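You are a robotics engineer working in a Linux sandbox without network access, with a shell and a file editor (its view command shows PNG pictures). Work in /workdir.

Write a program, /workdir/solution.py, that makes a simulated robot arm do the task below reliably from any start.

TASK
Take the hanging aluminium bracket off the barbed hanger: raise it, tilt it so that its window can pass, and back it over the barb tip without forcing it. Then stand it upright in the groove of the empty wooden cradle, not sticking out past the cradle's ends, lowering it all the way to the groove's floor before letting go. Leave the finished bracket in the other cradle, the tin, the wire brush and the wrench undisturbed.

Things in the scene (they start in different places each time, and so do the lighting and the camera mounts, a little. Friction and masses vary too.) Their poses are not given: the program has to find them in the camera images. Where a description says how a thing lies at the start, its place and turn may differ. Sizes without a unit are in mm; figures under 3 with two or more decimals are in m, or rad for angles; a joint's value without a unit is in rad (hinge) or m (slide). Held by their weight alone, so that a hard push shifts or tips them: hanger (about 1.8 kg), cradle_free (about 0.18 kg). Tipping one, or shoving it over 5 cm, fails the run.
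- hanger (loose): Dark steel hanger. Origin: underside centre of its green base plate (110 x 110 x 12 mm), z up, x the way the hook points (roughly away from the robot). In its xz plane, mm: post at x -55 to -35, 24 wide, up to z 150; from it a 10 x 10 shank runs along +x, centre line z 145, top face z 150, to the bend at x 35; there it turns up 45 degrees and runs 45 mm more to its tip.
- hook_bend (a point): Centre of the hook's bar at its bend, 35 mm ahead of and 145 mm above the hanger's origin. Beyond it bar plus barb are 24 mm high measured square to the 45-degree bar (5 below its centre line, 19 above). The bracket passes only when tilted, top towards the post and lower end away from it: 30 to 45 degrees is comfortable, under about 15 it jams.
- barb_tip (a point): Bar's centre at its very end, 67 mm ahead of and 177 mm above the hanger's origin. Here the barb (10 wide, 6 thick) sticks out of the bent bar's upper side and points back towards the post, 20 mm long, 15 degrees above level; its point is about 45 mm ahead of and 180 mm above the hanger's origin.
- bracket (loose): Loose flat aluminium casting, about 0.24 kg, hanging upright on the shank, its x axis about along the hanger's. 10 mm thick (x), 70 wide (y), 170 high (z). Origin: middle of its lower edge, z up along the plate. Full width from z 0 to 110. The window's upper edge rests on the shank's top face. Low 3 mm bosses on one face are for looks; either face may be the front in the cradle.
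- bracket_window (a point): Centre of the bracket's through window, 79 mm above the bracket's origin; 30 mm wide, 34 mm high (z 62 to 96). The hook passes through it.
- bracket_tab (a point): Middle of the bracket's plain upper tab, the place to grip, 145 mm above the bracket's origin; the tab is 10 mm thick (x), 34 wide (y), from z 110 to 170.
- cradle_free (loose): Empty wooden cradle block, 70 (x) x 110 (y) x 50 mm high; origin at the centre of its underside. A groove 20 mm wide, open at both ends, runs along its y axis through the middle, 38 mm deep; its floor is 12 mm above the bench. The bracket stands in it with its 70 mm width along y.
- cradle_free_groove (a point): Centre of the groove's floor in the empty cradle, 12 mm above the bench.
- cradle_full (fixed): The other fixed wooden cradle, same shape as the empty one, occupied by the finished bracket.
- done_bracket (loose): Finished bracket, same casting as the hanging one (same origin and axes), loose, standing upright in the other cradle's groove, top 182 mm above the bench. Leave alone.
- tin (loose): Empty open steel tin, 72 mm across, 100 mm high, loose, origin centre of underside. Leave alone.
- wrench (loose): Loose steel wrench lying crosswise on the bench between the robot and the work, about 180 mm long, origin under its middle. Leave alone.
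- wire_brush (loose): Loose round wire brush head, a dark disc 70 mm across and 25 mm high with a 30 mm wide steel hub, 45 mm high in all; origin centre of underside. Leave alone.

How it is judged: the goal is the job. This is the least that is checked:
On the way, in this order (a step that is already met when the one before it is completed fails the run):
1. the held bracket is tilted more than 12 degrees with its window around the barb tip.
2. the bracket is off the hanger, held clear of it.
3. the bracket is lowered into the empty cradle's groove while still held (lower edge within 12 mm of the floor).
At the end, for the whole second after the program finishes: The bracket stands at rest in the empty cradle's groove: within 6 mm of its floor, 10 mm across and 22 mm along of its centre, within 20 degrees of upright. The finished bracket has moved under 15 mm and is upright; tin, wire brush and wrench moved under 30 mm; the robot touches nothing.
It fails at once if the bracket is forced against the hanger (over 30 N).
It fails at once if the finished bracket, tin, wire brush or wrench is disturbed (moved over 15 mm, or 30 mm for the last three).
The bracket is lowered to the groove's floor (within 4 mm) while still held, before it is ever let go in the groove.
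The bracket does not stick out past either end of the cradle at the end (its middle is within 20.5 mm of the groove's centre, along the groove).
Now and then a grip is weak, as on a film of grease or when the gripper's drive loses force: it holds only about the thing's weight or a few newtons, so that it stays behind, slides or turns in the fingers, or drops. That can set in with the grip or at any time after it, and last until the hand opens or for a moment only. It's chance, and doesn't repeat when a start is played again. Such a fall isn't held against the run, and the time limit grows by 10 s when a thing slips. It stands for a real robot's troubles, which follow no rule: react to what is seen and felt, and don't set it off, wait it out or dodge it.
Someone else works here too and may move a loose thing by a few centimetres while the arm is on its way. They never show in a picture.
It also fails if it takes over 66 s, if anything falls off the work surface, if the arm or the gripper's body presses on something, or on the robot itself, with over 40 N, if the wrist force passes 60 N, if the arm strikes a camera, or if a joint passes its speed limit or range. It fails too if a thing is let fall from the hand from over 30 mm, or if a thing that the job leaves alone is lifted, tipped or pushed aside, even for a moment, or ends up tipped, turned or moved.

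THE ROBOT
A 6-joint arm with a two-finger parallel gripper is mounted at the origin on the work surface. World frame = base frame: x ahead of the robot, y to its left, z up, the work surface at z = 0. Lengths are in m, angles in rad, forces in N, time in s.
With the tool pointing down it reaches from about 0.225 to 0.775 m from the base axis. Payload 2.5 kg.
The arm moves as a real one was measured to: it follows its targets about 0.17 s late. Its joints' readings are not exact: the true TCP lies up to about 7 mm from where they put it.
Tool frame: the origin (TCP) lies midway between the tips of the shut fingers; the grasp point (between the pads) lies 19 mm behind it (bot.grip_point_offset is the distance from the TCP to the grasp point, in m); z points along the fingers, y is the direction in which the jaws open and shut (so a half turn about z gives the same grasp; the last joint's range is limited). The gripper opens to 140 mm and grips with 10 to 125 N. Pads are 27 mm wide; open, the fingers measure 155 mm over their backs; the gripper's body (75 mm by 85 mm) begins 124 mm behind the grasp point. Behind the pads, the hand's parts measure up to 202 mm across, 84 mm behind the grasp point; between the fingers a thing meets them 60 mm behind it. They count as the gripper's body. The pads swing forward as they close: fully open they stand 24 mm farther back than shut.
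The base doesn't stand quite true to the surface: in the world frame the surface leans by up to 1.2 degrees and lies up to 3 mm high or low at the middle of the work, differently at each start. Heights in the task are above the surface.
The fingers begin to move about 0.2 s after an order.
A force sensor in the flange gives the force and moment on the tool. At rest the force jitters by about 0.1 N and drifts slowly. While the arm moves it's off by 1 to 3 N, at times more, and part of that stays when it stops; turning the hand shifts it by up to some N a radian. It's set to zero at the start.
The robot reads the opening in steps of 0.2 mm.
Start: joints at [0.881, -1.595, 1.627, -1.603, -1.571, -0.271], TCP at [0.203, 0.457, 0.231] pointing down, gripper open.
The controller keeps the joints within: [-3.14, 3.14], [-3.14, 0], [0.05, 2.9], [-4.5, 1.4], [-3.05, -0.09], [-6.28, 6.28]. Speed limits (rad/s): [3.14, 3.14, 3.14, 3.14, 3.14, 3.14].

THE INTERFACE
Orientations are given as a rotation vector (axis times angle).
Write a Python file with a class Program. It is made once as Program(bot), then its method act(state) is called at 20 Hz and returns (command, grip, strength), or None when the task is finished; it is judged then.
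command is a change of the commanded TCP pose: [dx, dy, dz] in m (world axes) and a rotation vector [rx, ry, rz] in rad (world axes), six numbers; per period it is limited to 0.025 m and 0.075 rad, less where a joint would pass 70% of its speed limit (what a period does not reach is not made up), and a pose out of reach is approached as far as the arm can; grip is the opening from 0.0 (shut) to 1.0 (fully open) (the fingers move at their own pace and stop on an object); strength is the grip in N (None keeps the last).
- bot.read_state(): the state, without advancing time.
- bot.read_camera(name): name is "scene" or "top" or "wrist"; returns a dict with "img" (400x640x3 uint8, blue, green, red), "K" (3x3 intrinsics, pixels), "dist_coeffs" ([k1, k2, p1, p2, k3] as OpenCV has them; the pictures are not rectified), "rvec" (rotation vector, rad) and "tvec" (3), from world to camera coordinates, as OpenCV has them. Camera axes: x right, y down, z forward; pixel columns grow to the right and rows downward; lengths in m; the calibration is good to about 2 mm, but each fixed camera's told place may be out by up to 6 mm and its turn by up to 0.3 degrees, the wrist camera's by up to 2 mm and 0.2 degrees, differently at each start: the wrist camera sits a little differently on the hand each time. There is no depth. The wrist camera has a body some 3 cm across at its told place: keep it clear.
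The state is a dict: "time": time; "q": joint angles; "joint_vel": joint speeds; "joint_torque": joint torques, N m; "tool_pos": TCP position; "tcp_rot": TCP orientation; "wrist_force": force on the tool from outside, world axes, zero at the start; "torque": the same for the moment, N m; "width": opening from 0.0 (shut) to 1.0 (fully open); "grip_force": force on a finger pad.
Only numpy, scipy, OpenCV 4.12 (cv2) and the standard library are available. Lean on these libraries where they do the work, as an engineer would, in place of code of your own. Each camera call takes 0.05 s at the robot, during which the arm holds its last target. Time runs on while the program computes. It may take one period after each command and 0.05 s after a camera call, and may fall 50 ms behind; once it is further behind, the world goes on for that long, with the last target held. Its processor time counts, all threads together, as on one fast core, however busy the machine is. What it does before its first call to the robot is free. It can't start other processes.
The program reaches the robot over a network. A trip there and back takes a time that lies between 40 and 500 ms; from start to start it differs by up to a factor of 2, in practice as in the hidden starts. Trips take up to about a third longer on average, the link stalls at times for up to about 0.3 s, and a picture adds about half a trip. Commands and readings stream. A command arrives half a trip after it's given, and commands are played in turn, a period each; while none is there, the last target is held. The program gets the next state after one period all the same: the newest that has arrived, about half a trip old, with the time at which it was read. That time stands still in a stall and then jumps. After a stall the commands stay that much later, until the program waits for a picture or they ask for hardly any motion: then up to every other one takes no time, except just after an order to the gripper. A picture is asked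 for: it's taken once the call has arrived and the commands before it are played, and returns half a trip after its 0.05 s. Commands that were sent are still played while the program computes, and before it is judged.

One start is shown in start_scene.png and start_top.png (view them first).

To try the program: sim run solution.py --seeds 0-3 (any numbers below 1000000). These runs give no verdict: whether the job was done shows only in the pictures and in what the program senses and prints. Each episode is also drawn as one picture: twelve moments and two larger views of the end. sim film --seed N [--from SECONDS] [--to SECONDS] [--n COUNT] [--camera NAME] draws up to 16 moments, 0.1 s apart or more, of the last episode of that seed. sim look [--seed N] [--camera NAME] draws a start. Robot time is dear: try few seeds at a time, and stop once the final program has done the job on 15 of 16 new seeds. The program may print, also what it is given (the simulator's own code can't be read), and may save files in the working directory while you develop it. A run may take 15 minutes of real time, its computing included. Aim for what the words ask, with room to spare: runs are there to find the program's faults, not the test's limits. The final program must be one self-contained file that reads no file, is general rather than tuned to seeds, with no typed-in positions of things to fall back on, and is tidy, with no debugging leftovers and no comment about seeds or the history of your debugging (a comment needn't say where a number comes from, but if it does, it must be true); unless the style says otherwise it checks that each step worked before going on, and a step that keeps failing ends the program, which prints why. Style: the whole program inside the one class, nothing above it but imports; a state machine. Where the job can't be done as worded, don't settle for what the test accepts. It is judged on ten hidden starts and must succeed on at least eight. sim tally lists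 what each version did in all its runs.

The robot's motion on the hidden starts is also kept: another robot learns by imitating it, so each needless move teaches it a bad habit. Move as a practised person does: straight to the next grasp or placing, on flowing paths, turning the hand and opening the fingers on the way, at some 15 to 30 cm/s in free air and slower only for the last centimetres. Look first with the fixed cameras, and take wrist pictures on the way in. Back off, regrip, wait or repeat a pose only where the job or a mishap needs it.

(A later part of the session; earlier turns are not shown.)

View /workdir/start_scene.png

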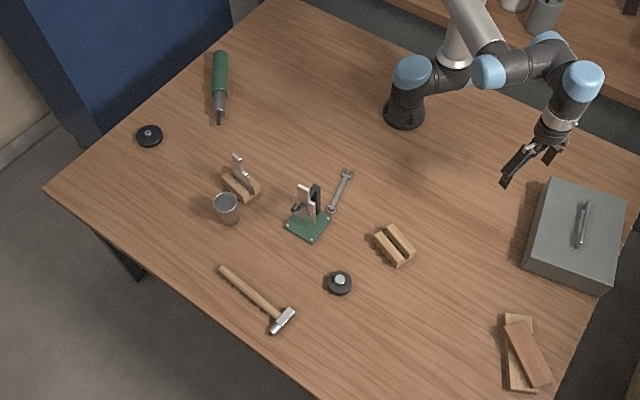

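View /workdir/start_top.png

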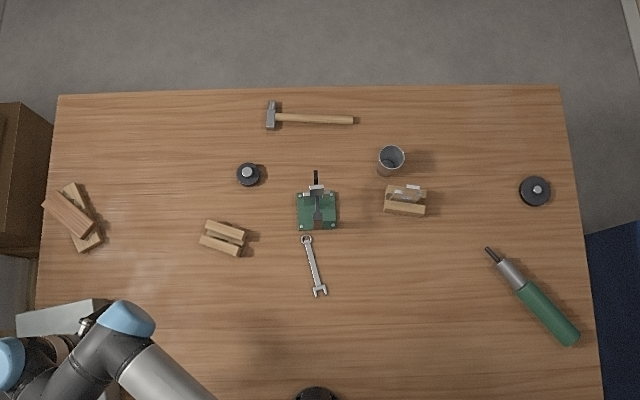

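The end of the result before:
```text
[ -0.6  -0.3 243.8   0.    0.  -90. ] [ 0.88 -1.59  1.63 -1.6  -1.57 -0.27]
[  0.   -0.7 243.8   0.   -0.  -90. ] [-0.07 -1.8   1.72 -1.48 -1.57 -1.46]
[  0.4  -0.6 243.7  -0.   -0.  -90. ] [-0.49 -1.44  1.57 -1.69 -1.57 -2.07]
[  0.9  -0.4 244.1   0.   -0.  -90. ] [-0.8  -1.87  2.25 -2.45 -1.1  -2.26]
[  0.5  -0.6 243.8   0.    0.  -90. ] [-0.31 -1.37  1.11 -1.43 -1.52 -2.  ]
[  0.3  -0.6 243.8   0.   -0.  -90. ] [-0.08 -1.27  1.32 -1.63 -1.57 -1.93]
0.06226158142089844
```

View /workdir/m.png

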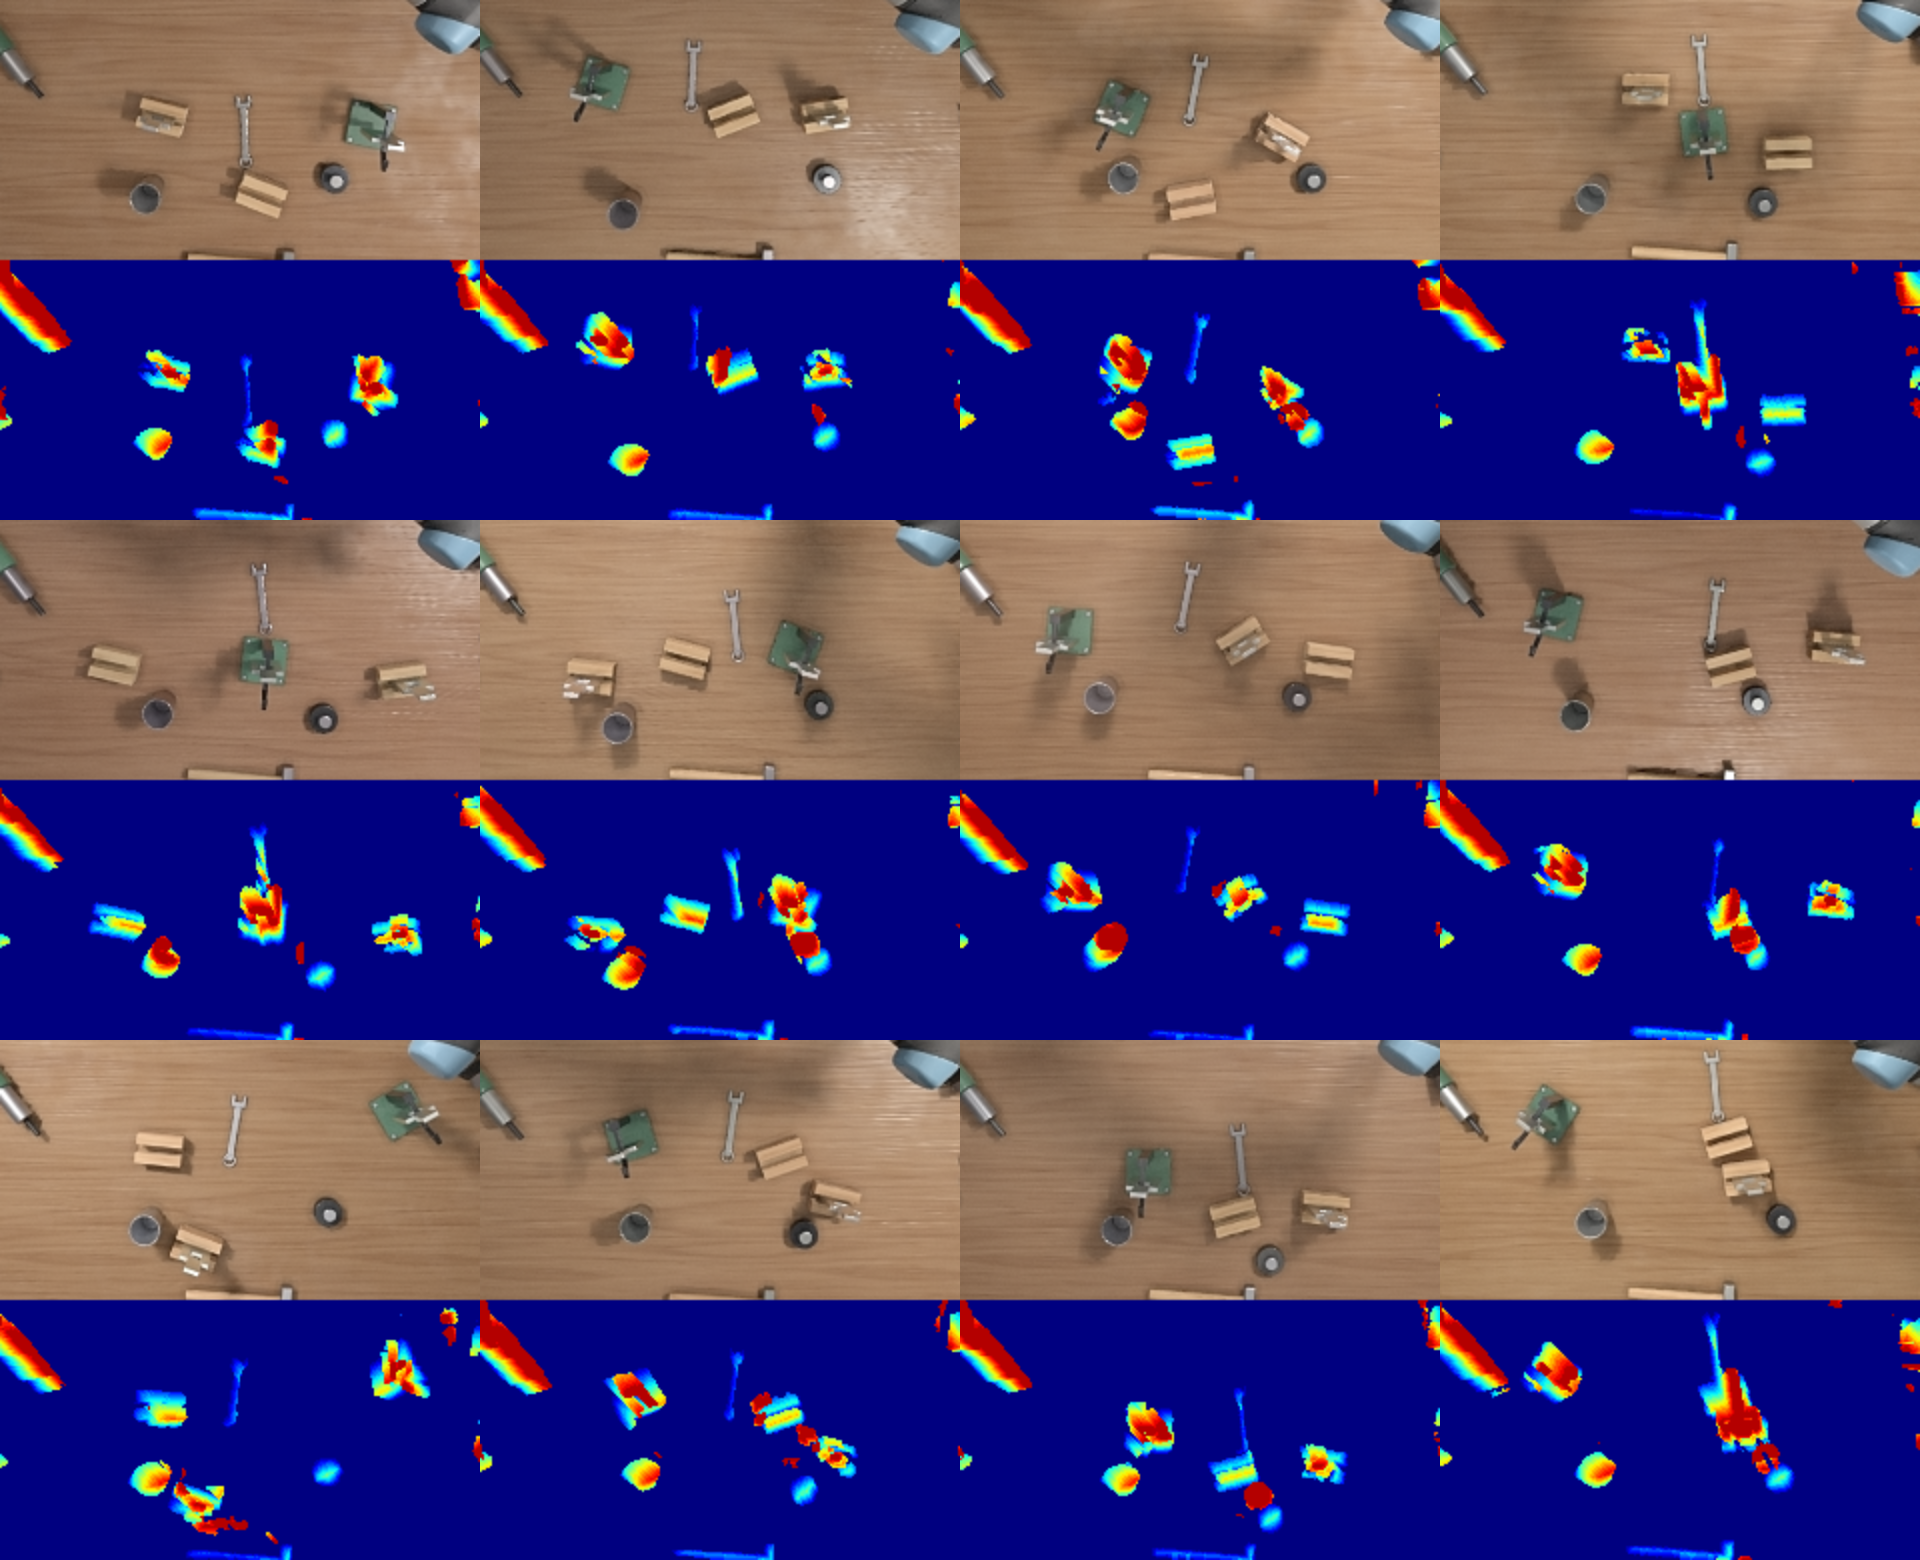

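```bash
cd /workdir; python3 - <<'E'
s=open('/workdir/solution.py').read()
def rep(a,b):
    global s
    assert s.count(a)==1,(a,s.count(a));s=s.replace(a,b)
def between(a,b,new):
    global s
    i=s.index(a);j=s.index(b,i);s=s[:i]+new+s[j:]

between('    """Takes the bracket','    def act(','''    """Takes the bracket off the barbed hanger and stands it in the empty cradle.

    A state machine. A state is a method that returns the name of the next state; while it moves
    the arm it yields one tool pose per period.
      The job:  survey, approach, grasp, tilt, unhook, carry, align, lower, release, inspect.
      Mishaps:  rehang, let_hang, regain, bring, let_go, retake, search_bench, view_fallen, pick_up, lay_down.
    Poses are 4x4 matrices; units are m, rad, N and s.
    """

    DT = 0.05

    # Bodies as boxes: centre and half sizes in mm, pitch in degrees.
    HANGER = [(0, 0, 6, 55, 55, 6, 0), (-45, 0, 81, 10, 12, 69, 0), (0, 0, 145, 35, 5, 5, 0),
              (50.9, 0, 160.9, 22.5, 5, 5, -45), (54.7, 0, 177.4, 10, 5, 3, 15)]
    BRACKET = [(0, 0, 31, 5, 35, 31, 0), (0, 25, 79, 5, 10, 17, 0), (0, -25, 79, 5, 10, 17, 0),
               (0, 0, 103, 5, 35, 7, 0), (0, 0, 140, 5, 17, 30, 0)]
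    CRADLE = [(0, 0, 6, 35, 55, 6, 0), (22.5, 0, 31, 12.5, 55, 19, 0), (-22.5, 0, 31, 12.5, 55, 19, 0)]
    # The hand opened to EDGE_OPENING: pads, links, body with wrist, camera.
    HAND = [(0, 51, -42, 14, 5, 34, 0), (0, -51, -42, 14, 5, 34, 0), (0, 70, -110, 18, 31, 38, 0),
            (0, -70, -110, 18, 31, 38, 0), (0, 0, -270, 45, 45, 127, 0), (68, 11, -225, 20, 20, 20, 0)]
    WINDOW_Z, WINDOW_TOP, TAB_Z = 0.079, 0.096, 0.145   # on the bracket
    SHANK_Z, BARB_Z = 0.15, 0.18                        # upper faces on the hanger
    FLOOR_Z, RIM_Z = 0.012, 0.05                        # on the cradle
    STROKE = 0.14

    # Tool pointing down with its jaws along x.
    DOWN = np.array([[0, 1, 0, 0], [1, 0, 0, 0], [0, 0, -1, 0], [0, 0, 0, 1.0]])
    # How far a thing standing on the bench may be from its guessed pose (x, y, z, turns).
    STANDING = np.array([.02, .02, .004, .015, .015, .2])
    # Corners and cell size of the obstacle map.
    MAP_LO, MAP_HI, MAP_CELL = np.array([.1, -.7]), np.array([.9, .7]), .005

    TILT = np.radians(39)
    CARRY_Z = 0.22      # height of the carried bracket's lower edge: above all else on the bench
    READY_Z = 0.064     # the same for the last look before the groove
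    # Holding the tab: ample for the weight, yet it slides before the wrist is overloaded.
    OPENING, STRENGTH = 0.048, 15
    # Holding a fallen bracket by its side edges.
    EDGE_OPENING, EDGE_STRENGTH = 0.092, 35
    FAST, NEAR, CAREFUL, SLOW, CREEP = 0.28, 0.12, 0.06, 0.025, 0.014
    ACCEL = 0.7
    LEVER = 0.25        # path length that one radian of turning counts as
    TRIES = 4

    def __init__(self, bot):
        self.bot = bot
        self.hanger_body, self.bracket_body, self.cradle_body = map(self.solid, (self.HANGER, self.BRACKET, self.CRADLE))
        self.hand_points = self.solid(self.HAND)["points"][::4]
        self.hanger = self.bracket = self.cradle = None     # poses in the world
        self.held = None                                    # bracket's pose in the tool frame
        self.by_edges = False                               # held by its side edges, not by the tab
        self.set_down = False                               # let go only after reaching the groove's floor
        self.laid_down = False                              # a fallen bracket was already moved to a free spot
        self.mount = None                                   # tool's pose in the wrist camera's frame
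        self.camera_shift = np.zeros(3)                     # correction of that camera's told place
        self.home = self.first_view = self.heights = None   # start pose, first top picture, obstacle map
        self.opening, self.strength = self.STROKE, self.STRENGTH
        self.yaw = 0.0                                      # the hand's turn, not wrapped
        self.forces = deque(maxlen=4)
        self.stale = 0                                      # periods without a new reading
        self.failures = {}
        self.state = self.target = None
        self.machine = self.run()

''')
rep("            self.target = self.tool()\n        goal","            self.home = self.target = self.tool()\n        goal")
between("    # ---------------------------------------------------------------- states","    # ---------------------------------------------------------------- motion and touch",'''    # ---------------------------------------------------------------- states of the job

    def survey(self):
        """Find the hanger and the empty cradle with the fixed cameras."""
        top, scene = self.picture("top"), self.picture("scene")
        camera = self.bot.read_camera("wrist")
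        self.mount = self.pose(camera["tvec"], camera["rvec"]) @ self.tool()
        self.first_view, self.hanger, self.cradle = top, self.find_hanger(top, scene), self.find_cradle(top)
        if self.hanger is None or self.cradle is None:
            return self.retry("hanger or empty cradle not found", "survey")
        self.bracket = self.hanger @ self.pose((0, 0, self.SHANK_Z - self.WINDOW_TOP))
        return "approach"

    def approach(self):
        """Bring the hand just above the tab and measure hanger and bracket with the wrist camera."""
        self.opening, self.strength, self.by_edges = self.OPENING, self.STRENGTH, False
        yield from self.follow(self.arc_to(self.shifted(self.hanging_grasp(), .066), .04), end=self.SLOW)
        view = self.picture("wrist")
        hanger = self.relocate(view, self.hanger_body, self.hanger, .054)
        bracket = None if hanger is None else self.find_hanging(view, hanger)
        if bracket is None:
            return self.retry("no bracket seen on the hanger", "search_bench")
        self.hanger, self.bracket = hanger, bracket
        return "grasp"

    def grasp(self):
        """Straddle the tab, close, and measure how the bracket sits in the hand."""
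        if not (yield from self.take_tab(self.hanging_grasp())):
            return self.retry("the fingers did not get the tab", "let_hang")
        view = self.picture("wrist")
        hanger = self.relocate(view, self.hanger_body, self.hanger, .012, [(self.bracket_body, self.bracket)])
        bracket = None if hanger is None else self.find_gripped(view, hanger)
        if bracket is None:
            return self.retry("the gripped bracket was not seen on the hook", "let_hang")
        # The tab lies midway between the pads, so what it seems to be off by is the camera's error.
        held = np.linalg.inv(view["tool"]) @ bracket
        error = np.array([0, self.apply(held, (0, 0, self.TAB_Z))[1], 0])
        self.camera_shift -= error
        self.held = self.pose(-error) @ held
        self.hanger = self.pose(-view["tool"][:3, :3] @ error) @ hanger
        return "tilt"

    def tilt(self):
        """Raise the bracket off the shank, tilt it on the way to the bend, and see that it came along."""
        x, z, along = self.window_on_hook()
        if along > .015:    # it came to rest on the barb after a slip
            path = [(self.on_hook(x, z + .004, .15), self.CAREFUL, .004), (self.on_bar(along), self.NEAR, 0)]
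        else:
            path = [(self.on_hook(min(x, .02), .144, .05), self.CAREFUL, .008),
                    (self.on_hook((min(x, .02) + .03) / 2, .146, self.TILT / 2), self.FAST, .02),
                    (self.on_bar(.002), self.FAST, 0)]
        if not (yield from self.follow(path, self.pushed(9), end=self.SLOW)):
            return self.retry("the bracket snagged while being tilted", "rehang")
        if self.check_hold(self.picture("wrist"), [(self.hanger_body, self.hanger)]) != "firm":
            return self.retry("the bracket slipped on the hook", "rehang")
        return "unhook"

    def unhook(self):
        """Back the window along the bar and over the barb."""
        path = [(self.on_bar(.058), self.CAREFUL, 0)]
        if not (yield from self.follow(path, self.pushed(5), start=self.SLOW, end=self.CAREFUL)):
            return self.retry("the bracket caught on the barb or slipped", "rehang")
        return "carry"

    def carry(self):
        """Leave the hook, swing the bracket upright and bring it over the groove."""
        clear = self.hanger @ self.pose((.115, 0, self.CARRY_Z), (0, -self.TILT / 3, 0)) @ np.linalg.inv(self.held)
        path = [(self.on_bar(.08), self.NEAR, .02), (clear, self.FAST, .05), *self.down_to_cradle()]
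        if not (yield from self.follow(path, self.pushed(12), start=self.CAREFUL, end=self.SLOW)):
            return self.retry("the carried bracket slipped or met something", "regain")
        return "align"

    def align(self):
        """Measure the held bracket and the cradle below it in one wrist picture."""
        view = self.picture("wrist")
        if self.check_hold(view) == "gone":
            return self.retry("the bracket left the fingers", "let_go")
        cradle = self.see_cradle(view, view["tool"] @ self.held)
        if cradle is None:
            return self.retry("the cradle was not seen under the bracket", "bring")
        self.cradle = cradle
        return "lower"

    def lower(self):
        """Ease the lower edge past the rim, go down the groove, and creep until the floor is felt."""
        doubt = .014 if self.by_edges else .008
        heights = [(self.READY_Z - .003, self.NEAR), (self.RIM_Z + doubt, self.CAREFUL), (self.RIM_Z - doubt + .002, self.SLOW),
                   (self.FLOOR_Z + doubt, self.CAREFUL), (self.FLOOR_Z - doubt - .005, self.CREEP)]
        path = [(self.in_cradle(min(z, heights[0][0])), speed, .003) for z, speed in heights]
        felt = not (yield from self.follow(path, self.pushed(4, (0, 0, 1)), start=self.SLOW))
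        view = self.picture("wrist")
        hold = self.check_hold(view)
        if hold == "gone":
            return self.retry("the bracket left the fingers", "let_go")
        bracket = view["tool"] @ self.held
        cradle = self.see_cradle(view, bracket)
        if cradle is not None:
            self.cradle = cradle
            x, y, z = self.offset(cradle, bracket)[:3]
            print("seated", x, y, z - self.FLOOR_Z, felt)
            # A weak grip lets the tab slide up on the floor with hardly any force.
            if (felt or hold == "slipped") and abs(x) < .009 and abs(y) < .014 and abs(z - self.FLOOR_Z) < doubt + .003:
                return "release"
        rise = self.READY_Z - self.offset(self.cradle, bracket)[2]
        yield from self.follow([(self.shifted(self.target, rise), self.NEAR, 0)])
        return self.retry("the bracket did not reach the middle of the groove's floor", "align")

    def release(self):
        """Open the fingers and draw the hand back."""
        self.bracket, self.set_down = self.target @ self.held, True
        yield from self.open_and_withdraw()
        return "inspect"

    def inspect(self):
        """See that the bracket stands within the groove's ends."""
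        view = self.picture("wrist")
        cradle = self.see_cradle(view, self.cradle @ self.pose((0, 0, self.FLOOR_Z)))
        bracket = None if cradle is None else self.find_standing(view, cradle)
        if bracket is None:
            return self.retry("no bracket seen in the groove", "search_bench")
        self.cradle, self.bracket = cradle, bracket
        if self.set_down and abs(self.offset(cradle, bracket)[1]) < .018:
            return "done"
        return self.retry("the bracket is in the groove but was not set down in its middle", "retake")

    # ---------------------------------------------------------------- states for mishaps

    def rehang(self):
        """Take the bracket back down the bar and upright, to just above its rest on the shank."""
        if self.check_hold(self.picture("wrist"), [(self.hanger_body, self.hanger)]) != "gone":
            along = self.window_on_hook()[2]
            path = [(self.on_hook(.012, .136, 0), self.FAST, 0)]
            if along > -.012:
                back = self.pose(self.hanger[:3, :3] @ (1, 0, 1) * -max(along, 0) * .5 ** .5) @ self.target
                path = [(back, self.CAREFUL, .005), (self.on_hook(.022, .142, self.TILT / 2), self.FAST, .02)] + path
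            yield from self.follow(path, self.pushed(10))
        return "let_hang"

    def let_hang(self):
        """Leave the bracket to the hook and rise for a fresh grip."""
        if self.held is not None:
            x, _, along = self.window_on_hook()
            rest = self.BARB_Z if along > .015 else self.SHANK_Z
            self.bracket = self.hanger @ self.pose((min(x, .025), 0, rest - self.WINDOW_TOP))
        yield from self.open_and_withdraw()
        return "approach"

    def regain(self):
        """After an interrupted carry: is the bracket still in the hand, and how?"""
        return "let_go" if self.check_hold(self.picture("wrist")) == "gone" else "bring"

    def bring(self):
        """Carry the held bracket from wherever it is to above the groove."""
        if self.distance_to(self.in_cradle(0)) > .05:
            up = self.shifted(self.target, max(self.CARRY_Z + .075 - (self.target @ self.held @ (0, 0, .075, 1))[2], 0))
            path = [(up, self.FAST, .03), *self.down_to_cradle()]
        else:
            path = [(self.shifted(self.target, .02), self.NEAR, .01), (self.in_cradle(self.READY_Z + .02), self.NEAR, 0)]
        if not (yield from self.follow(path, self.pushed(15))):
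            return self.retry("the carried bracket slipped or met something", "regain")
        yield from self.settle()
        return "align"

    def let_go(self):
        """The bracket has fallen. Above the cradle it may have fallen into the groove."""
        self.held, self.opening = None, max(self.opening, self.OPENING)
        if self.distance_to(self.cradle) > .06 or self.by_edges:
            return "search_bench"
        yield from self.follow([(self.cradle @ self.pose((0, 0, .225)) @ self.DOWN, self.FAST, 0)])
        yield from self.settle()
        return "inspect"

    def retake(self):
        """Grip the bracket that stands in the groove and lift it, to set it down properly."""
        self.opening, self.strength, self.by_edges, self.set_down = self.OPENING, self.STRENGTH, False, False
        grasp = self.bracket @ self.pose((0, 0, self.TAB_Z - self.bot.grip_point_offset)) @ self.DOWN
        yield from self.follow(self.arc_to(grasp @ self.pose((0, 0, -.07)), .05), end=self.SLOW)
        if not (yield from self.take_tab(grasp)):
            yield from self.open_and_withdraw()
            return self.retry("the fingers did not get the tab", "inspect")
        self.held = np.linalg.inv(grasp) @ self.bracket
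        along = self.pose(self.cradle[:3, 1] * self.offset(self.cradle, self.bracket)[1])
        path = [(along @ self.in_cradle(self.FLOOR_Z + .008), self.NEAR, .005), (self.in_cradle(self.READY_Z), self.NEAR, 0)]
        yield from self.follow(path, self.pushed(15))
        return "align"

    def search_bench(self):
        """Clear the fixed cameras' view and look for the bracket."""
        up = self.shifted(self.target, max(.3 - self.target[2, 3], 0))
        yield from self.follow([(up, self.FAST, .04), *self.arc_to(self.home, .07)])
        yield from self.settle()
        top, scene = self.picture("top"), self.picture("scene")
        fallen = self.find_fallen(top)
        if fallen is not None:
            self.bracket, self.set_down = fallen, False
            self.heights = self.map_obstacles(top, scene)
            return "view_fallen"
        cradle = self.relocate(top, self.cradle_body, self.cradle, .054)
        if cradle is not None and max(self.metal(top, cradle @ self.pose((0, 0, self.FLOOR_Z), turn))
                                      for turn in self.turns(1, 15, 5)) > .5:
            if self.set_down:
                return "done"
            yield from self.follow(self.arc_to(self.cradle @ self.pose((0, 0, .225)) @ self.DOWN, .06))
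            return "inspect"
        return self.retry("the bracket is neither on the bench nor in the groove", "approach")

    def view_fallen(self):
        """Measure the fallen bracket from above with the wrist camera."""
        self.opening, self.strength, self.by_edges = self.EDGE_OPENING, self.EDGE_STRENGTH, True
        middle = self.apply(self.bracket, (0, 0, .085))
        # The camera goes on the side away from the hanger, so that the hook hides little.
        away = middle - self.hanger[:3, 3]
        hover = self.pose((*middle[:2], .26), (0, 0, np.arctan2(-away[0], away[1]))) @ self.pose((0, -.06, 0)) @ self.DOWN
        yield from self.follow(self.arc_to(hover, .04))
        yield from self.settle()
        bracket = self.find_lying(self.picture("wrist"))
        if bracket is None:
            return self.retry("the fallen bracket was not seen from close by", "search_bench")
        self.bracket = bracket
        return "pick_up"

    def pick_up(self):
        """Take the fallen bracket by its side edges, leaning the hand so that it can stand it up."""
        plan = self.plan_pick()
        if plan is None:
            print("Giving up: the hand has no room to take the fallen bracket.")
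            return "failed"
        grasp, cradle = plan
        path = [(self.shifted(grasp, .26 - grasp[2, 3]), self.FAST, .03), (self.shifted(grasp, .04), self.FAST, 0)]
        yield from self.follow(path, end=self.CAREFUL)
        # Feel for the bench, then leave the pads room to swing forward as they close.
        path = [(self.shifted(grasp, .008), self.CAREFUL, 0), (self.shifted(grasp, -.009), self.CREEP, 0)]
        yield from self.follow(path, self.pushed(4, (0, 0, 1)), start=self.CAREFUL)
        yield from self.follow([(self.shifted(self.target, .001) @ self.pose((0, 0, -.0045)), self.CAREFUL, 0)])
        if self.target[2, 3] > grasp[2, 3] + .012 or not (yield from self.close(.07)):
            self.opening = self.EDGE_OPENING
            yield from self.follow([(self.shifted(self.target, .26 - self.target[2, 3]), self.FAST, 0)])
            return self.retry("the fingers did not get the fallen bracket", "view_fallen")
        self.held = np.linalg.inv(self.target) @ self.bracket
        if not (yield from self.follow(self.plan_exit(), self.pushed(12))):
            if self.empty_handed():
                return self.retry("the bracket left the fingers", "let_go")
        if cradle is None:
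            return "lay_down"
        self.cradle = cradle
        return "bring"

    def lay_down(self):
        """Put the fallen bracket in a free spot where the leaning hand can take it."""
        spot = self.plan_spot()
        place = spot @ np.linalg.inv(self.held)
        path = [(self.shifted(place, .25), self.FAST, .04), (self.shifted(place, .04), self.FAST, 0)]
        arrived = yield from self.follow(path, self.pushed(15), end=self.CAREFUL)
        if arrived:
            path = [(self.shifted(place, .016), self.CAREFUL, 0), (self.shifted(place, -.016), self.CREEP, 0)]
            yield from self.follow(path, self.pushed(4, (0, 0, 1)), start=self.CAREFUL)
        if self.empty_handed():
            return self.retry("the bracket left the fingers", "let_go")
        if not arrived:
            yield from self.follow([(self.shifted(self.target, .05), self.NEAR, 0)])
            return self.retry("the carried bracket met something", "lay_down")
        self.bracket, self.laid_down = spot, True
        yield from self.open_and_withdraw()
        yield from self.follow([(self.shifted(self.target, .24 - self.target[2, 3]), self.FAST, 0)])
        return "view_fallen"

    # ---------------------------------------------------------------- tool poses for the job

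    def hanging_grasp(self):
        """Square to the hook, on the middle of the tab; higher if a finger would come near the barb."""
        x, y, z = self.apply(np.linalg.inv(self.hanger) @ self.bracket, (0, 0, self.TAB_Z))
        roll = self.offset(self.hanger, self.bracket)[3]
        depth = self.bot.grip_point_offset - np.interp(x, (.006, .012), (0, .008))
        return self.hanger @ self.pose((x, y, z), (roll * (abs(roll) > .1), 0, 0)) @ self.DOWN @ self.pose((0, 0, depth))

    def on_hook(self, x, z, tilt):
        """Puts the held bracket's window at (x, z) on the hanger, its top tilted towards the post."""
        bracket = self.pose((x, 0, z), (0, -tilt, 0)) @ self.pose((0, 0, -self.WINDOW_Z))
        return self.hanger @ bracket @ np.linalg.inv(self.held)

    def on_bar(self, along):
        """Centres the tilted window on bar plus barb (7 mm above the bar's axis), `along` past the bend."""
        return self.on_hook(.035 + (along - .007) * .5 ** .5, .145 + (along + .007) * .5 ** .5, self.TILT)

    def window_on_hook(self):
        """The held bracket's window on the hanger: x, z, and the way along the bar past the bend."""
        x, _, z = self.apply(np.linalg.inv(self.hanger) @ self.target @ self.held, (0, 0, self.WINDOW_Z))
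        return x, z, (x - .035 + z - .145) * .5 ** .5

    def in_cradle(self, z):
        """Holds the bracket upright on the groove's axis with its lower edge z above the bench."""
        return self.cradle @ self.pose((0, 0, z)) @ np.linalg.inv(self.held)

    def down_to_cradle(self):
        return [(self.in_cradle(self.CARRY_Z), self.FAST, .08), (self.in_cradle(self.READY_Z + .02), self.FAST, 0),
                (self.in_cradle(self.READY_Z + .01 * self.by_edges), self.NEAR, 0)]

    def arc_to(self, goal, lift):
        """Waypoints that come down on the goal from above, unless the hand is there already."""
        over = [(self.shifted(goal, lift), self.FAST, .1)] if self.distance_to(goal) > .08 else []
        return over + [(goal, self.FAST, 0)]

    def distance_to(self, T):
        return np.linalg.norm((T - self.target)[:2, 3])

    # ---------------------------------------------------------------- planning for a fallen bracket

    def edge_grasp(self, z, lean, side=1):
        """Tool in the frame of a bracket lying x up: pads on its edges at z, hand leaning towards the tab."""
        G = np.eye(4)
        G[:3, 2], G[:3, 0] = (-np.cos(lean), 0, -np.sin(lean)), np.multiply((np.sin(lean), 0, -np.cos(lean)), side)
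        G[:3, 1] = np.cross(G[:3, 2], G[:3, 0])
        # The pads' lowest corner comes level with the plate's underside.
        G[:3, 3] = (-.005 + .0135 * abs(np.sin(lean)), 0, z - .0135 * np.cos(lean) * np.clip(lean / .5, -1, 1))
        return G @ self.pose((0, 0, .0045))

    def plan_pick(self):
        """The best grasp, with the cradle's frame to place it by, or None for that if it must be laid down first."""
        direct, relay = [], []
        for z in (.075, .098):
            for lean in np.radians((45, 35, 55)):
                G = self.edge_grasp(z, lean)
                for cradle in (self.cradle, self.cradle @ self.pose(turn=(0, 0, np.pi))):
                    place = cradle @ self.pose((0, 0, self.FLOOR_Z)) @ G
                    cost = self.descent_cost(place) + 100 * (not self.reachable(self.shifted(place, self.CARRY_Z)))
                    direct.append((cost + abs(lean - np.pi / 4) + 10 * abs(z - .075), self.bracket @ G, cradle))
        least = min(cost for cost, _, _ in direct)
        for z in (.075, .05, .098, .025):
            for lean in np.radians((0, 20, -20)):
                for side in (1, -1):
                    relay.append((least + 3 + abs(lean) + 10 * abs(z - .075), self.bracket @ self.edge_grasp(z, lean, side), None))
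        options = [(cost + self.descent_cost(grasp), grasp, cradle) for cost, grasp, cradle in direct + relay * (not self.laid_down)]
        cost, grasp, cradle = min(options, key=lambda option: option[0])
        print("pick", cost, least, self.offset(self.bracket, grasp), cradle is None)
        return (grasp, cradle) if cost < 60 else None

    def plan_exit(self):
        """Waypoints that lift the picked bracket, first drawing it out from under the hook if need be."""
        points = np.r_[self.hand_points, self.apply(self.held, self.bracket_body["points"][::2])]
        lifted, options = self.shifted(self.target, .02), []
        for slide, angle in [(0, 0)] + [(d, a) for d in (.05, .1, .14) for a in np.arange(12) * np.pi / 6]:
            step = slide * np.array([np.cos(angle), np.sin(angle), 0])
            poses = [self.pose(step * k) @ lifted for k in (.25, .5, .75)]
            poses += [self.pose(step + (0, 0, z)) @ lifted for z in np.arange(0, .2, .01)]
            options.append((self.crowding(np.array(poses), points).sum() + 20 * slide, self.pose(step) @ lifted))
        out = min(options, key=lambda option: option[0])[1]
        return [(lifted, self.CAREFUL, .005), (out, self.NEAR, .01), (self.shifted(out, .26 - out[2, 3]), self.FAST, 0)]

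    def plan_spot(self):
        """A pose flat on the bench with room for the bracket, the hand as it is now, and the leaning hand."""
        flat = self.pose(turn=(0, -np.pi / 2, 0)) @ self.pose((.005, 0, -.075))
        spots = np.array([self.pose((x, y, 0), (0, 0, a)) @ flat for x in np.arange(.3, .66, .05)
                          for y in np.arange(-.4, .41, .05) for a in np.arange(8) * np.pi / 4])
        tools = (np.linalg.inv(self.held), self.edge_grasp(.075, np.pi / 4))
        points = np.concatenate([self.bracket_body["points"][::3] * (1, 1.5, 1.1) - (0, 0, .008)]
                                + [self.apply(T, self.hand_points[::2]) for T in tools])
        cost = self.crowding(spots, points) + [self.distance_to(T) for T in spots]
        cost += [100 * (not all(self.reachable(self.shifted(spot @ T, z)) for T in tools for z in (0, .25))) for spot in spots]
        return spots[cost.argmin()]

    def descent_cost(self, tool):
        poses = np.array([self.shifted(tool, z) for z in np.arange(0, .18, .02)])
        return self.crowding(poses, self.hand_points).max() + 100 * (not self.reachable(tool))

    def crowding(self, poses, points):
        """For each pose, how many of the points lie in the obstacle map or close to the hanger or the cradle."""
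        world = points @ poses[:, :3, :3].transpose(0, 2, 1) + poses[:, None, :3, 3]
        cells = np.clip(np.rint((world[..., :2] - self.MAP_LO) / self.MAP_CELL).astype(int), 0, np.array(self.heights.shape) - 1)
        inside = self.heights[cells[..., 0], cells[..., 1]] > np.maximum(world[..., 2], 0)
        for body, T in ((self.hanger_body, self.hanger), (self.cradle_body, self.cradle)):
            for frame, half in zip(body["frames"], body["halves"]):
                inside |= (abs(self.apply(np.linalg.inv(T @ frame), world)) < half + .008).all(-1)
        return inside.sum(1)

    @staticmethod
    def reachable(tool):
        """Whether the elbow would be neither folded nor stretched, going by the arm's link lengths."""
        wrist = tool[:3, 3] - .343 * tool[:3, 2]
        radius = np.hypot(*wrist[:2])
        out, up = tool[:2, 2] @ wrist[:2] / radius, tool[2, 2]
        link = .1 / np.hypot(out, up)
        span = np.hypot(np.sqrt(max(radius ** 2 - .133 ** 2, 0)) + link * up, wrist[2] - link * out - .163)
        return radius > .26 and .27 < span < .79

''')
between("        origin = self.target\n        nodes","        points, limits = [nodes","""        nodes = [self.coordinates(self.target)]
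        for T, _, _ in waypoints:
            nodes.append(self.coordinates(T, nodes[-1][5] / self.LEVER))
""")
between("            goal = self.pose(turn=p[3:]","        return True\n\n    def halt","""            self.yaw = p[5] / self.LEVER
            yield self.pose(p[:3], (*p[3:5] / self.LEVER, 0)) @ self.pose(turn=(0, 0, self.yaw)) @ self.DOWN
""")
rep('''    def halt(self):''','''    def coordinates(self, T, previous_yaw=None):
        """Position, lean and yaw of a tool pose as lengths; the yaw is kept within the last joint's range."""
        axis = np.cross((0, 0, -1), T[:3, 2])
        lean = axis / np.sinc(np.arccos(np.clip(-T[2, 2], -1, 1)) / np.pi)
        level = self.pose(turn=-lean) @ T
        near = self.yaw if previous_yaw is None else np.clip(previous_yaw, np.pi - 5.6, 2.8 - np.pi)
        yaw = near + (np.arctan2(level[1, 1], level[0, 1]) - near + np.pi) % (2 * np.pi) - np.pi
        return np.r_[T[:3, 3], lean[:2] * self.LEVER, yaw * self.LEVER]

    def settle(self):
        """Wait for the arm to stop. If it could not follow all of a move, go on from where it is."""
        for k in range(20):
            yield self.target
            if k > 3 and np.abs(self.state["joint_vel"]).max() < .01:
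                gap = self.offset(self.target, self.tool())
                if np.linalg.norm(gap[:3]) > .002 or np.linalg.norm(gap[3:]) > .01:
                    self.target = self.tool()
                return

    def halt(self):''')
rep('''    def open_and_withdraw(self):''','''    def take_tab(self, grasp):
        """From above the tab, slide the fingers down over it and close. True if they hold it."""
        path = [(grasp @ self.pose((0, 0, -.052)), self.NEAR, .015), (grasp, self.NEAR, 0)]
        return (yield from self.follow(path, self.pushed(8), start=self.SLOW)) and (yield from self.close(.01))

    def open_and_withdraw(self):''')
rep("self.held, self.opening = None, max(self.opening, gripped + .026)","self.held, self.opening = None, self.EDGE_OPENING if self.by_edges else max(self.opening, .036)")
rep("def find_hanger(self, views):","def find_hanger(self, top, scene):")
rep("        for view in views:\n            plan","        for view in (top, scene):\n            plan")
rep("self.search(views[0], self.hanger_body","self.search(top, self.hanger_body");rep("self.fit(views[0], self.hanger_body","self.fit(top, self.hanger_body")
rep("def find_cradle(self, views):","def find_cradle(self, view):");s=s.replace("views[0]","view")
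between("    def relocate(","    def corner_score",'''    def relocate(self, view, body, guess, span, others=(), sigma=STANDING):
        """Pose of a thing on the bench that is within the span of the guess, or None."""
        T = self.search(view, body, guess, (span, span, 0), .003, self.turns(2, 16 if span > .02 else 4, 4))
        T, agreement = self.fit(view, body, T, sigma, others)
        return T if agreement > .45 else None

    def see_cradle(self, view, bracket):
        """The cradle in a wrist picture. Its lean shows poorly; the tall hanger has told that of the bench."""
        guess = self.hanger @ self.pose(turn=(0, 0, np.arctan2(*(self.hanger[:3, :3].T @ self.cradle[:3, 0])[1::-1])))
        guess[:3, 3] = self.cradle[:3, 3]
        return self.relocate(view, self.cradle_body, guess, .054, [(self.bracket_body, bracket)], (.02, .02, .005, .002, .002, .2))

    def find_hanging(self, view, hanger):
        """The bracket anywhere along the shank or, after a slip, on the barb; perhaps skewed or rolled."""
        others, rest, fits = [(self.hanger_body, hanger)], (0, 0, self.WINDOW_TOP), []
        for x, span, z in [(0, .032, self.SHANK_Z)] + [(.056, .012, self.BARB_Z)] * bool(self.failures):
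            T = hanger @ self.pose((x, 0, z - self.WINDOW_TOP))
            T = self.search(view, self.bracket_body, T, (span, .004, 0), .002, self.turns(2, 12, 4), others, rest)
            for T in self.rolls(view, T):
                T, agreement = self.fit(view, self.bracket_body, T, (.01, .002, .001, .02, .015, .1), others, rest)
                fits.append((agreement + .15 * self.corner_score(view, T[None])[0], T))
        score, T = max(fits, key=lambda f: f[0])
        print("hang", [round(f[0], 2) for f in fits])
        return T if score > .6 else None

    def find_gripped(self, view, hanger):
        """The bracket still resting on the hook, now pressed flat between the pads."""
        jaws, rest, fits = view["tool"] @ self.DOWN, (0, 0, self.WINDOW_TOP), []
        z = self.apply(np.linalg.inv(self.hanger) @ self.bracket, rest)[2]
        z = min((self.SHANK_Z, self.BARB_Z), key=lambda h: abs(h - z))
        hung = self.offset(jaws, hanger @ self.pose((self.offset(hanger, jaws)[0], 0, z - self.WINDOW_TOP)))
        for T in self.rolls(view, jaws @ self.pose((0, *hung[1:3]), (hung[3], 0, 0))):
            T, agreement = self.fit(view, self.bracket_body, T, (.003, .002, .0008, .02, .002, .002), [(self.hanger_body, hanger)], rest)
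            fits.append((agreement + .15 * self.corner_score(view, T[None])[0], T))
        score, T = max(fits, key=lambda f: f[0])
        print("grip", [round(f[0], 2) for f in fits])
        return T if score > .55 else None

    def rolls(self, view, plumb):
        """Likely poses of a hanging bracket: about plumb and, after a mishap, shifted sideways and rolled."""
        moves, y, _, roll = self.in_plane((0, 0, self.WINDOW_TOP), np.arange(-12, 13) * .001, [0], np.arange(-30, 31) * .015)
        score = self.corner_score(view, plumb @ moves)
        scores = [score - 100 * abs(y) - 6 * abs(roll)] + [score - 9 * (side * roll < .06) for side in (1, -1) if self.failures]
        return [plumb @ moves[s.argmax()] for s in scores]

    def find_standing(self, view, cradle):
        """The bracket on the groove's floor, anywhere along it, perhaps leaning on a wall."""
        others, rim = [(self.cradle_body, cradle)], (0, 0, (self.RIM_Z - self.FLOOR_Z) / 2)
        T = cradle @ self.pose((0, 0, self.FLOOR_Z))
        T = self.search(view, self.bracket_body, T, (.004, .016 if self.set_down else .044, 0), .002, self.turns(1, 16, 1), others, rim)
        T, agreement = self.fit(view, self.bracket_body, T, (.002, .004, .002, .01, .03, .05), others, rim)
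        return T if agreement > .4 else None

    def find_fallen(self, top):
        """Rough flat pose of a bracket-shaped patch that was not in the first top picture, or None."""
        res = .004
        now, before = (self.plan_view(view, .01, self.MAP_LO, self.MAP_HI, res) for view in (top, self.first_view))
        change = np.log(now / before)
        change -= np.median(change[::4, ::4], (0, 1))
        new = np.clip(abs(change).max(-1) / .2 - .4, 0, 1) * np.clip((now[..., 0] / now[..., 2] - .6) * 5, 0, 1)
        best = (.3, None)
        for a in np.radians(np.arange(0, 360, 7.5)):
            plate = self.patch(a, .055, .035, res, -.03) + self.patch(a, .03, .017, res, .055) - self.patch(a, .017, .015, res, -.006)
            around = self.patch(a, .09, .047, res) - plate
            score = cv2.filter2D(new, -1, plate / plate.sum() - around / around.sum())
            if score.max() > best[0]:
                xy = self.MAP_LO + np.array(np.unravel_index(score.argmax(), score.shape)) * res
                best = (score.max(), self.pose((*xy, .005), (0, 0, a + np.pi)) @ self.pose(turn=(0, -np.pi / 2, 0)) @ self.pose((0, 0, -.085)))
        print("fallen", best[0])
        return best[1]

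    def find_lying(self, view):
        """The fallen bracket in a wrist picture: flat, propped at either end, or on top of something."""
        others = [(self.hanger_body, self.hanger), (self.cradle_body, self.cradle)]
        middle, fits = np.array([0, 0, .085]), []
        centre = self.apply(self.bracket, middle)
        ray = (self.first_view["eye"] - centre) / (self.first_view["eye"] - centre)[2]
        heading = np.arctan2(*-self.bracket[1::-1, 2])
        for height, pitch in [(.007, 0), (.055, 0)] + [(.007 + .085 * np.sin(p), s * p) for p in (.12, .3, .5) for s in (1, -1)]:
            for flip in (0, np.pi):
                T = self.pose(centre + ray * (height - centre[2]), (0, 0, heading + flip)) @ self.pose(turn=(0, pitch - np.pi / 2, 0))
                T = self.search(view, self.bracket_body, T @ self.pose(-middle), (0, .024, .03), .003, self.turns(0, 9, 3), others, middle)
                fits.append(self.fit(view, self.bracket_body, T, (.006, .01, .01, .1, .06, .08), others, middle))
        T, agreement = max(fits, key=lambda f: f[1])
        return T if agreement > .45 else None

    def map_obstacles(self, top, scene):
        """Heights up to which both fixed cameras see something other than bench, known bodies left out."""
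        masks = []
        for view in (top, scene):
            odd = np.log(view["smooth"] / (cv2.medianBlur(view["img"], 61) + 25.0))
            mask = (abs(odd[..., 0] - odd[..., 2]) > .13) | (abs(odd[..., 1] - odd[..., 2]) > .1) | (odd.mean(-1) > .13)
            masks.append(cv2.dilate(cv2.morphologyEx(mask.astype(np.uint8), cv2.MORPH_OPEN, np.ones((2, 2))), np.ones((3, 3))))
        known = np.zeros_like(masks[0])
        for body, T in ((self.hanger_body, self.hanger), (self.cradle_body, self.cradle), (self.bracket_body, self.bracket)):
            T = self.search(top, body, T, (.012, .012, .012 * (body is self.bracket_body)), .003, [np.zeros(3)])
            cv2.fillConvexPoly(known, cv2.convexHull(np.rint(self.project(top, self.apply(T, body["points"]))).astype(np.int32)), 1)
        masks[0][cv2.dilate(known, np.ones((7, 7))) > 0] = 0
        heights = 0
        for z in np.arange(.01, .2, .01):
            a, b = (self.plan_view(dict(view, img=mask), z, self.MAP_LO, self.MAP_HI, self.MAP_CELL) > 1.5
                    for view, mask in zip((top, scene), masks))
            heights = np.maximum(heights, (a & b) * z)
        return cv2.dilate(heights, np.ones((3, 3)))

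''')
between("        expected, pads = view","    # ---------------------------------------------------------------- pictures and",'''        expected = view["tool"] @ self.held
        if self.by_edges:
            pads = np.linalg.inv(self.held)[:3, 3] * (0, 0, 1)
            T = self.search(view, self.bracket_body, expected, (.004, .008, .008), .002, self.turns(1, 24, 2), others, pads)
            T, agreement = self.fit(view, self.bracket_body, T, (.003, .003, .003, .01, .05, .02), others, pads)
            if agreement > .4:
                self.held = np.linalg.inv(view["tool"]) @ T
            return "firm"
        pads = np.array([0, 0, self.TAB_Z])
        slips, y, z, roll = self.in_plane(pads, np.arange(-5, 6) * .001, np.arange(-26, 18) * .0015, np.arange(-14, 15) * .02)
        score = self.corner_score(view, expected @ slips) - 150 * abs(y) - 4 * abs(roll) - np.minimum(100 * abs(z), .3)
        T, _ = self.fit(view, self.bracket_body, expected @ slips[score.argmax()], (.0005, .0005, .002, .01, .002, .002), others, pads)
        window = self.apply(np.linalg.inv(expected) @ T, (0, 0, self.WINDOW_Z)) - (0, 0, self.WINDOW_Z)
        print("window", np.round(window * 1000, 1), round(score.max(), 2))
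        if np.linalg.norm(window) < .004:
            return "firm"
        self.held = np.linalg.inv(view["tool"]) @ T
        return "slipped"

''')
rep("def patch(yaw, half_x, half_y, res):","def patch(yaw, half_x, half_y, res, shift=0):")
rep('"""Mask of a turned rectangle for plan views."""','"""Mask for plan views: a turned rectangle, shifted along its own x axis."""')
rep("n = round(.096 / res)","n = round(.1 / res)")
rep("u, v = x * np.cos(yaw) + y * np.sin(yaw),","u, v = x * np.cos(yaw) + y * np.sin(yaw) - shift,")
open('/workdir/solution.py','w').write(s)
s=open('/workdir/devtail.py').read()
s=s.replace("in('lost','rehang','let_go','pick_up','carry','lower')","not in('survey','approach')").replace("if v['name']=='wrist':\n            ref","if v['name']=='wrist' and s.name!='view_fallen':\n            ref")
s=s.replace("'camera_shift')};","'camera_shift')};v['ctx'].update(by_edges=s.by_edges,set_down=s.set_down,failures=dict(s.failures));")
open('/workdir/devtail.py','w').write(s)
E
cat > t5.py <<'E'
from off import *
I=[]
# fallen bracket on the drop pictures
for f in last():
    l,P=pickle.load(open(f,'rb'));s.first_view=load(P[0]);sc=load(P[-1]);top=load(P[-2]);w=load(P[-3])
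    B=s.find_fallen(top)
    if B is not None:
        s.bracket=B;I.append(crop(top,[(s.bracket_body,B)],66,2));t=time.time();s.heights=s.map_obstacles(top,sc);B=s.find_lying(w);print(time.time()-t,B)
        if B is not None:
            I.append(crop(w,[(s.bracket_body,B)],66,2));s.bracket=B;t=time.time();g,c=s.plan_pick();s.target=g;s.held=np.linalg.inv(g)@B;print([p[0][:3,3] for p in s.plan_exit()],s.plan_spot(),time.time()-t)
for f in sorted(glob.glob('data/r*')):
    l,P=pickle.load(open(f,'rb'))
    for p in P:
        if p['state']=='release' or (p['state']=='lost' and f==last()[0] and p['name']=='wrist'):
            v=load(p);s.set_down=p['state']=='release';C=s.see_cradle(v,s.cradle@s.pose((0,0,.012)));B=s.find_standing(v,C);print(None if B is None else d6(C,B),d6(s.cradle,C))
            I.append(crop(v,[(s.cradle_body,C)]+([] if B is None else[(s.bracket_body,B)]),66,2))
s.failures={'a':1}
for p in pickle.load(open('data/r1799214430.8034.pk','rb'))[1]+pickle.load(open('data/r1799214430.8028.pk','rb'))[1]:
    if p['state'] in('approach','grasp'):
        v=load(p);H=p['fits'][0][1];B=(s.find_hanging if p['state']=='approach' else s.find_gripped)(v,H);print(d6(H,B));I.append(crop(v,[(s.bracket_body,B)],66,2))
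grid(I,7)
E
OMP_NUM_THREADS=1 python3 t5.py
```

View /workdir/m.png

```text
fallen 0.40030184
0.3455007076263428 None
fallen 0.47526377
0.3048515319824219 None
fallen 0.4227741
0.14597010612487793 None
[-0.1 -0.6 11.2  0.2  0.4 -1.3] [-0.7  0.9  1.7  1.1  1.1 -0.1]
[-1.1 -1.2 11.5  0.1  2.2 -0.2] [ 2.7  0.1  0.7 -0.3 -3.   0.2]
[-1.8  0.2 11.7 -0.1  0.9 -1.4] [0.2 0.1 1.8 1.8 0.1 0. ]
[-2.8 -1.3 12.5  0.2 11.4 -0.1] [ 2.4 -0.2  1.6 -0.5 -2.7  0.1]
[ 1.9  1.1 12.3  0.1  0.2 -0.2] [ 1.6  0.2 -0.2  5.  -1.7 -0.1]
[ 1.2 -0.5 11.9  0.1  0.2 -0.3] [-0.4 -1.2 -0.6 -1.1  0.8  0.1]
[ 5.7 14.4 11.8  0.   0.5  0.4] [ 1.4  2.3 -0.5  2.7 -1.5  0.2]
[ 2.5  2.8 10.8 -0.3 -1.4 -0.2] [-0.  -0.2  0.3  0.8  0.3 -0.2]
[ 0.3 17.3 12.8 -0.   1.  -0.4] [ 0.5 -0.2  1.1  0.2 -0.4  0.2]
hang [np.float64(0.8), np.float64(0.7), np.float64(0.65), np.float64(0.53), np.float64(0.57), np.float64(0.42)]
[-11.1   1.7  54.2   0.2   1.3  -0.3]
grip [np.float64(0.93), np.float64(0.91), np.float64(0.78)]
[-7.5  3.2 54.6  1.2  0.2 -0.3]
hang [np.float64(0.9), np.float64(0.91), np.float64(1.28), np.float64(0.5), np.float64(0.56), np.float64(0.52)]
[ 11.9 -16.1  58.2 -16.2  -0.1  -0.1]
grip [np.float64(0.67), np.float64(0.51), np.float64(0.94)]
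[  1.8 -16.6  58.2 -17.    0.6  -0.5]
hang [np.float64(0.8), np.float64(0.72), np.float64(1.12), np.float64(0.59), np.float64(0.53), np.float64(0.73)]
[ -1.9 -16.5  58.2 -16.7   1.7   0.6]
grip [np.float64(0.65), np.float64(0.52), np.float64(0.94)]
[  2.3 -16.2  57.8 -16.8   0.3   0. ]
hang [np.float64(0.83), np.float64(0.82), np.float64(1.18), np.float64(0.54), np.float64(0.72), np.float64(0.65)]
[ -0.9 -16.3  57.7 -16.5   1.2   0.1]
grip [np.float64(0.67), np.float64(0.54), np.float64(0.95)]
[  2.5 -15.4  58.  -16.3   0.2   0.4]
hang [np.float64(0.84), np.float64(0.75), np.float64(1.19), np.float64(0.6), np.float64(0.62), np.float64(0.71)]
[ -0.6 -16.6  58.1 -16.4   1.    0.8]
grip [np.float64(0.65), np.float64(0.53), np.float64(0.95)]
[  2.1 -15.6  57.8 -16.3   0.4  -0.2]
hang [np.float64(1.11), np.float64(0.84), np.float64(1.06), np.float64(0.31), np.float64(0.35), np.float64(0.4)]
[ 6.8 -0.1 53.9 -0.2  0.4 -0.6]
grip [np.float64(0.9), np.float64(0.63), np.float64(0.92)]
[  6.9 -14.9  54.6  -5.2   0.8  -0.8]
hang [np.float64(1.23), np.float64(0.81), np.float64(1.23), np.float64(0.42), np.float64(0.45), np.float64(0.69)]
[  9.8 -16.1  55.7 -11.    0.9  -0.3]
grip [np.float64(1.1), np.float64(1.1), np.float64(0.73)]
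[11.4 12.3 54.9  6.7  0.2  0. ]
```

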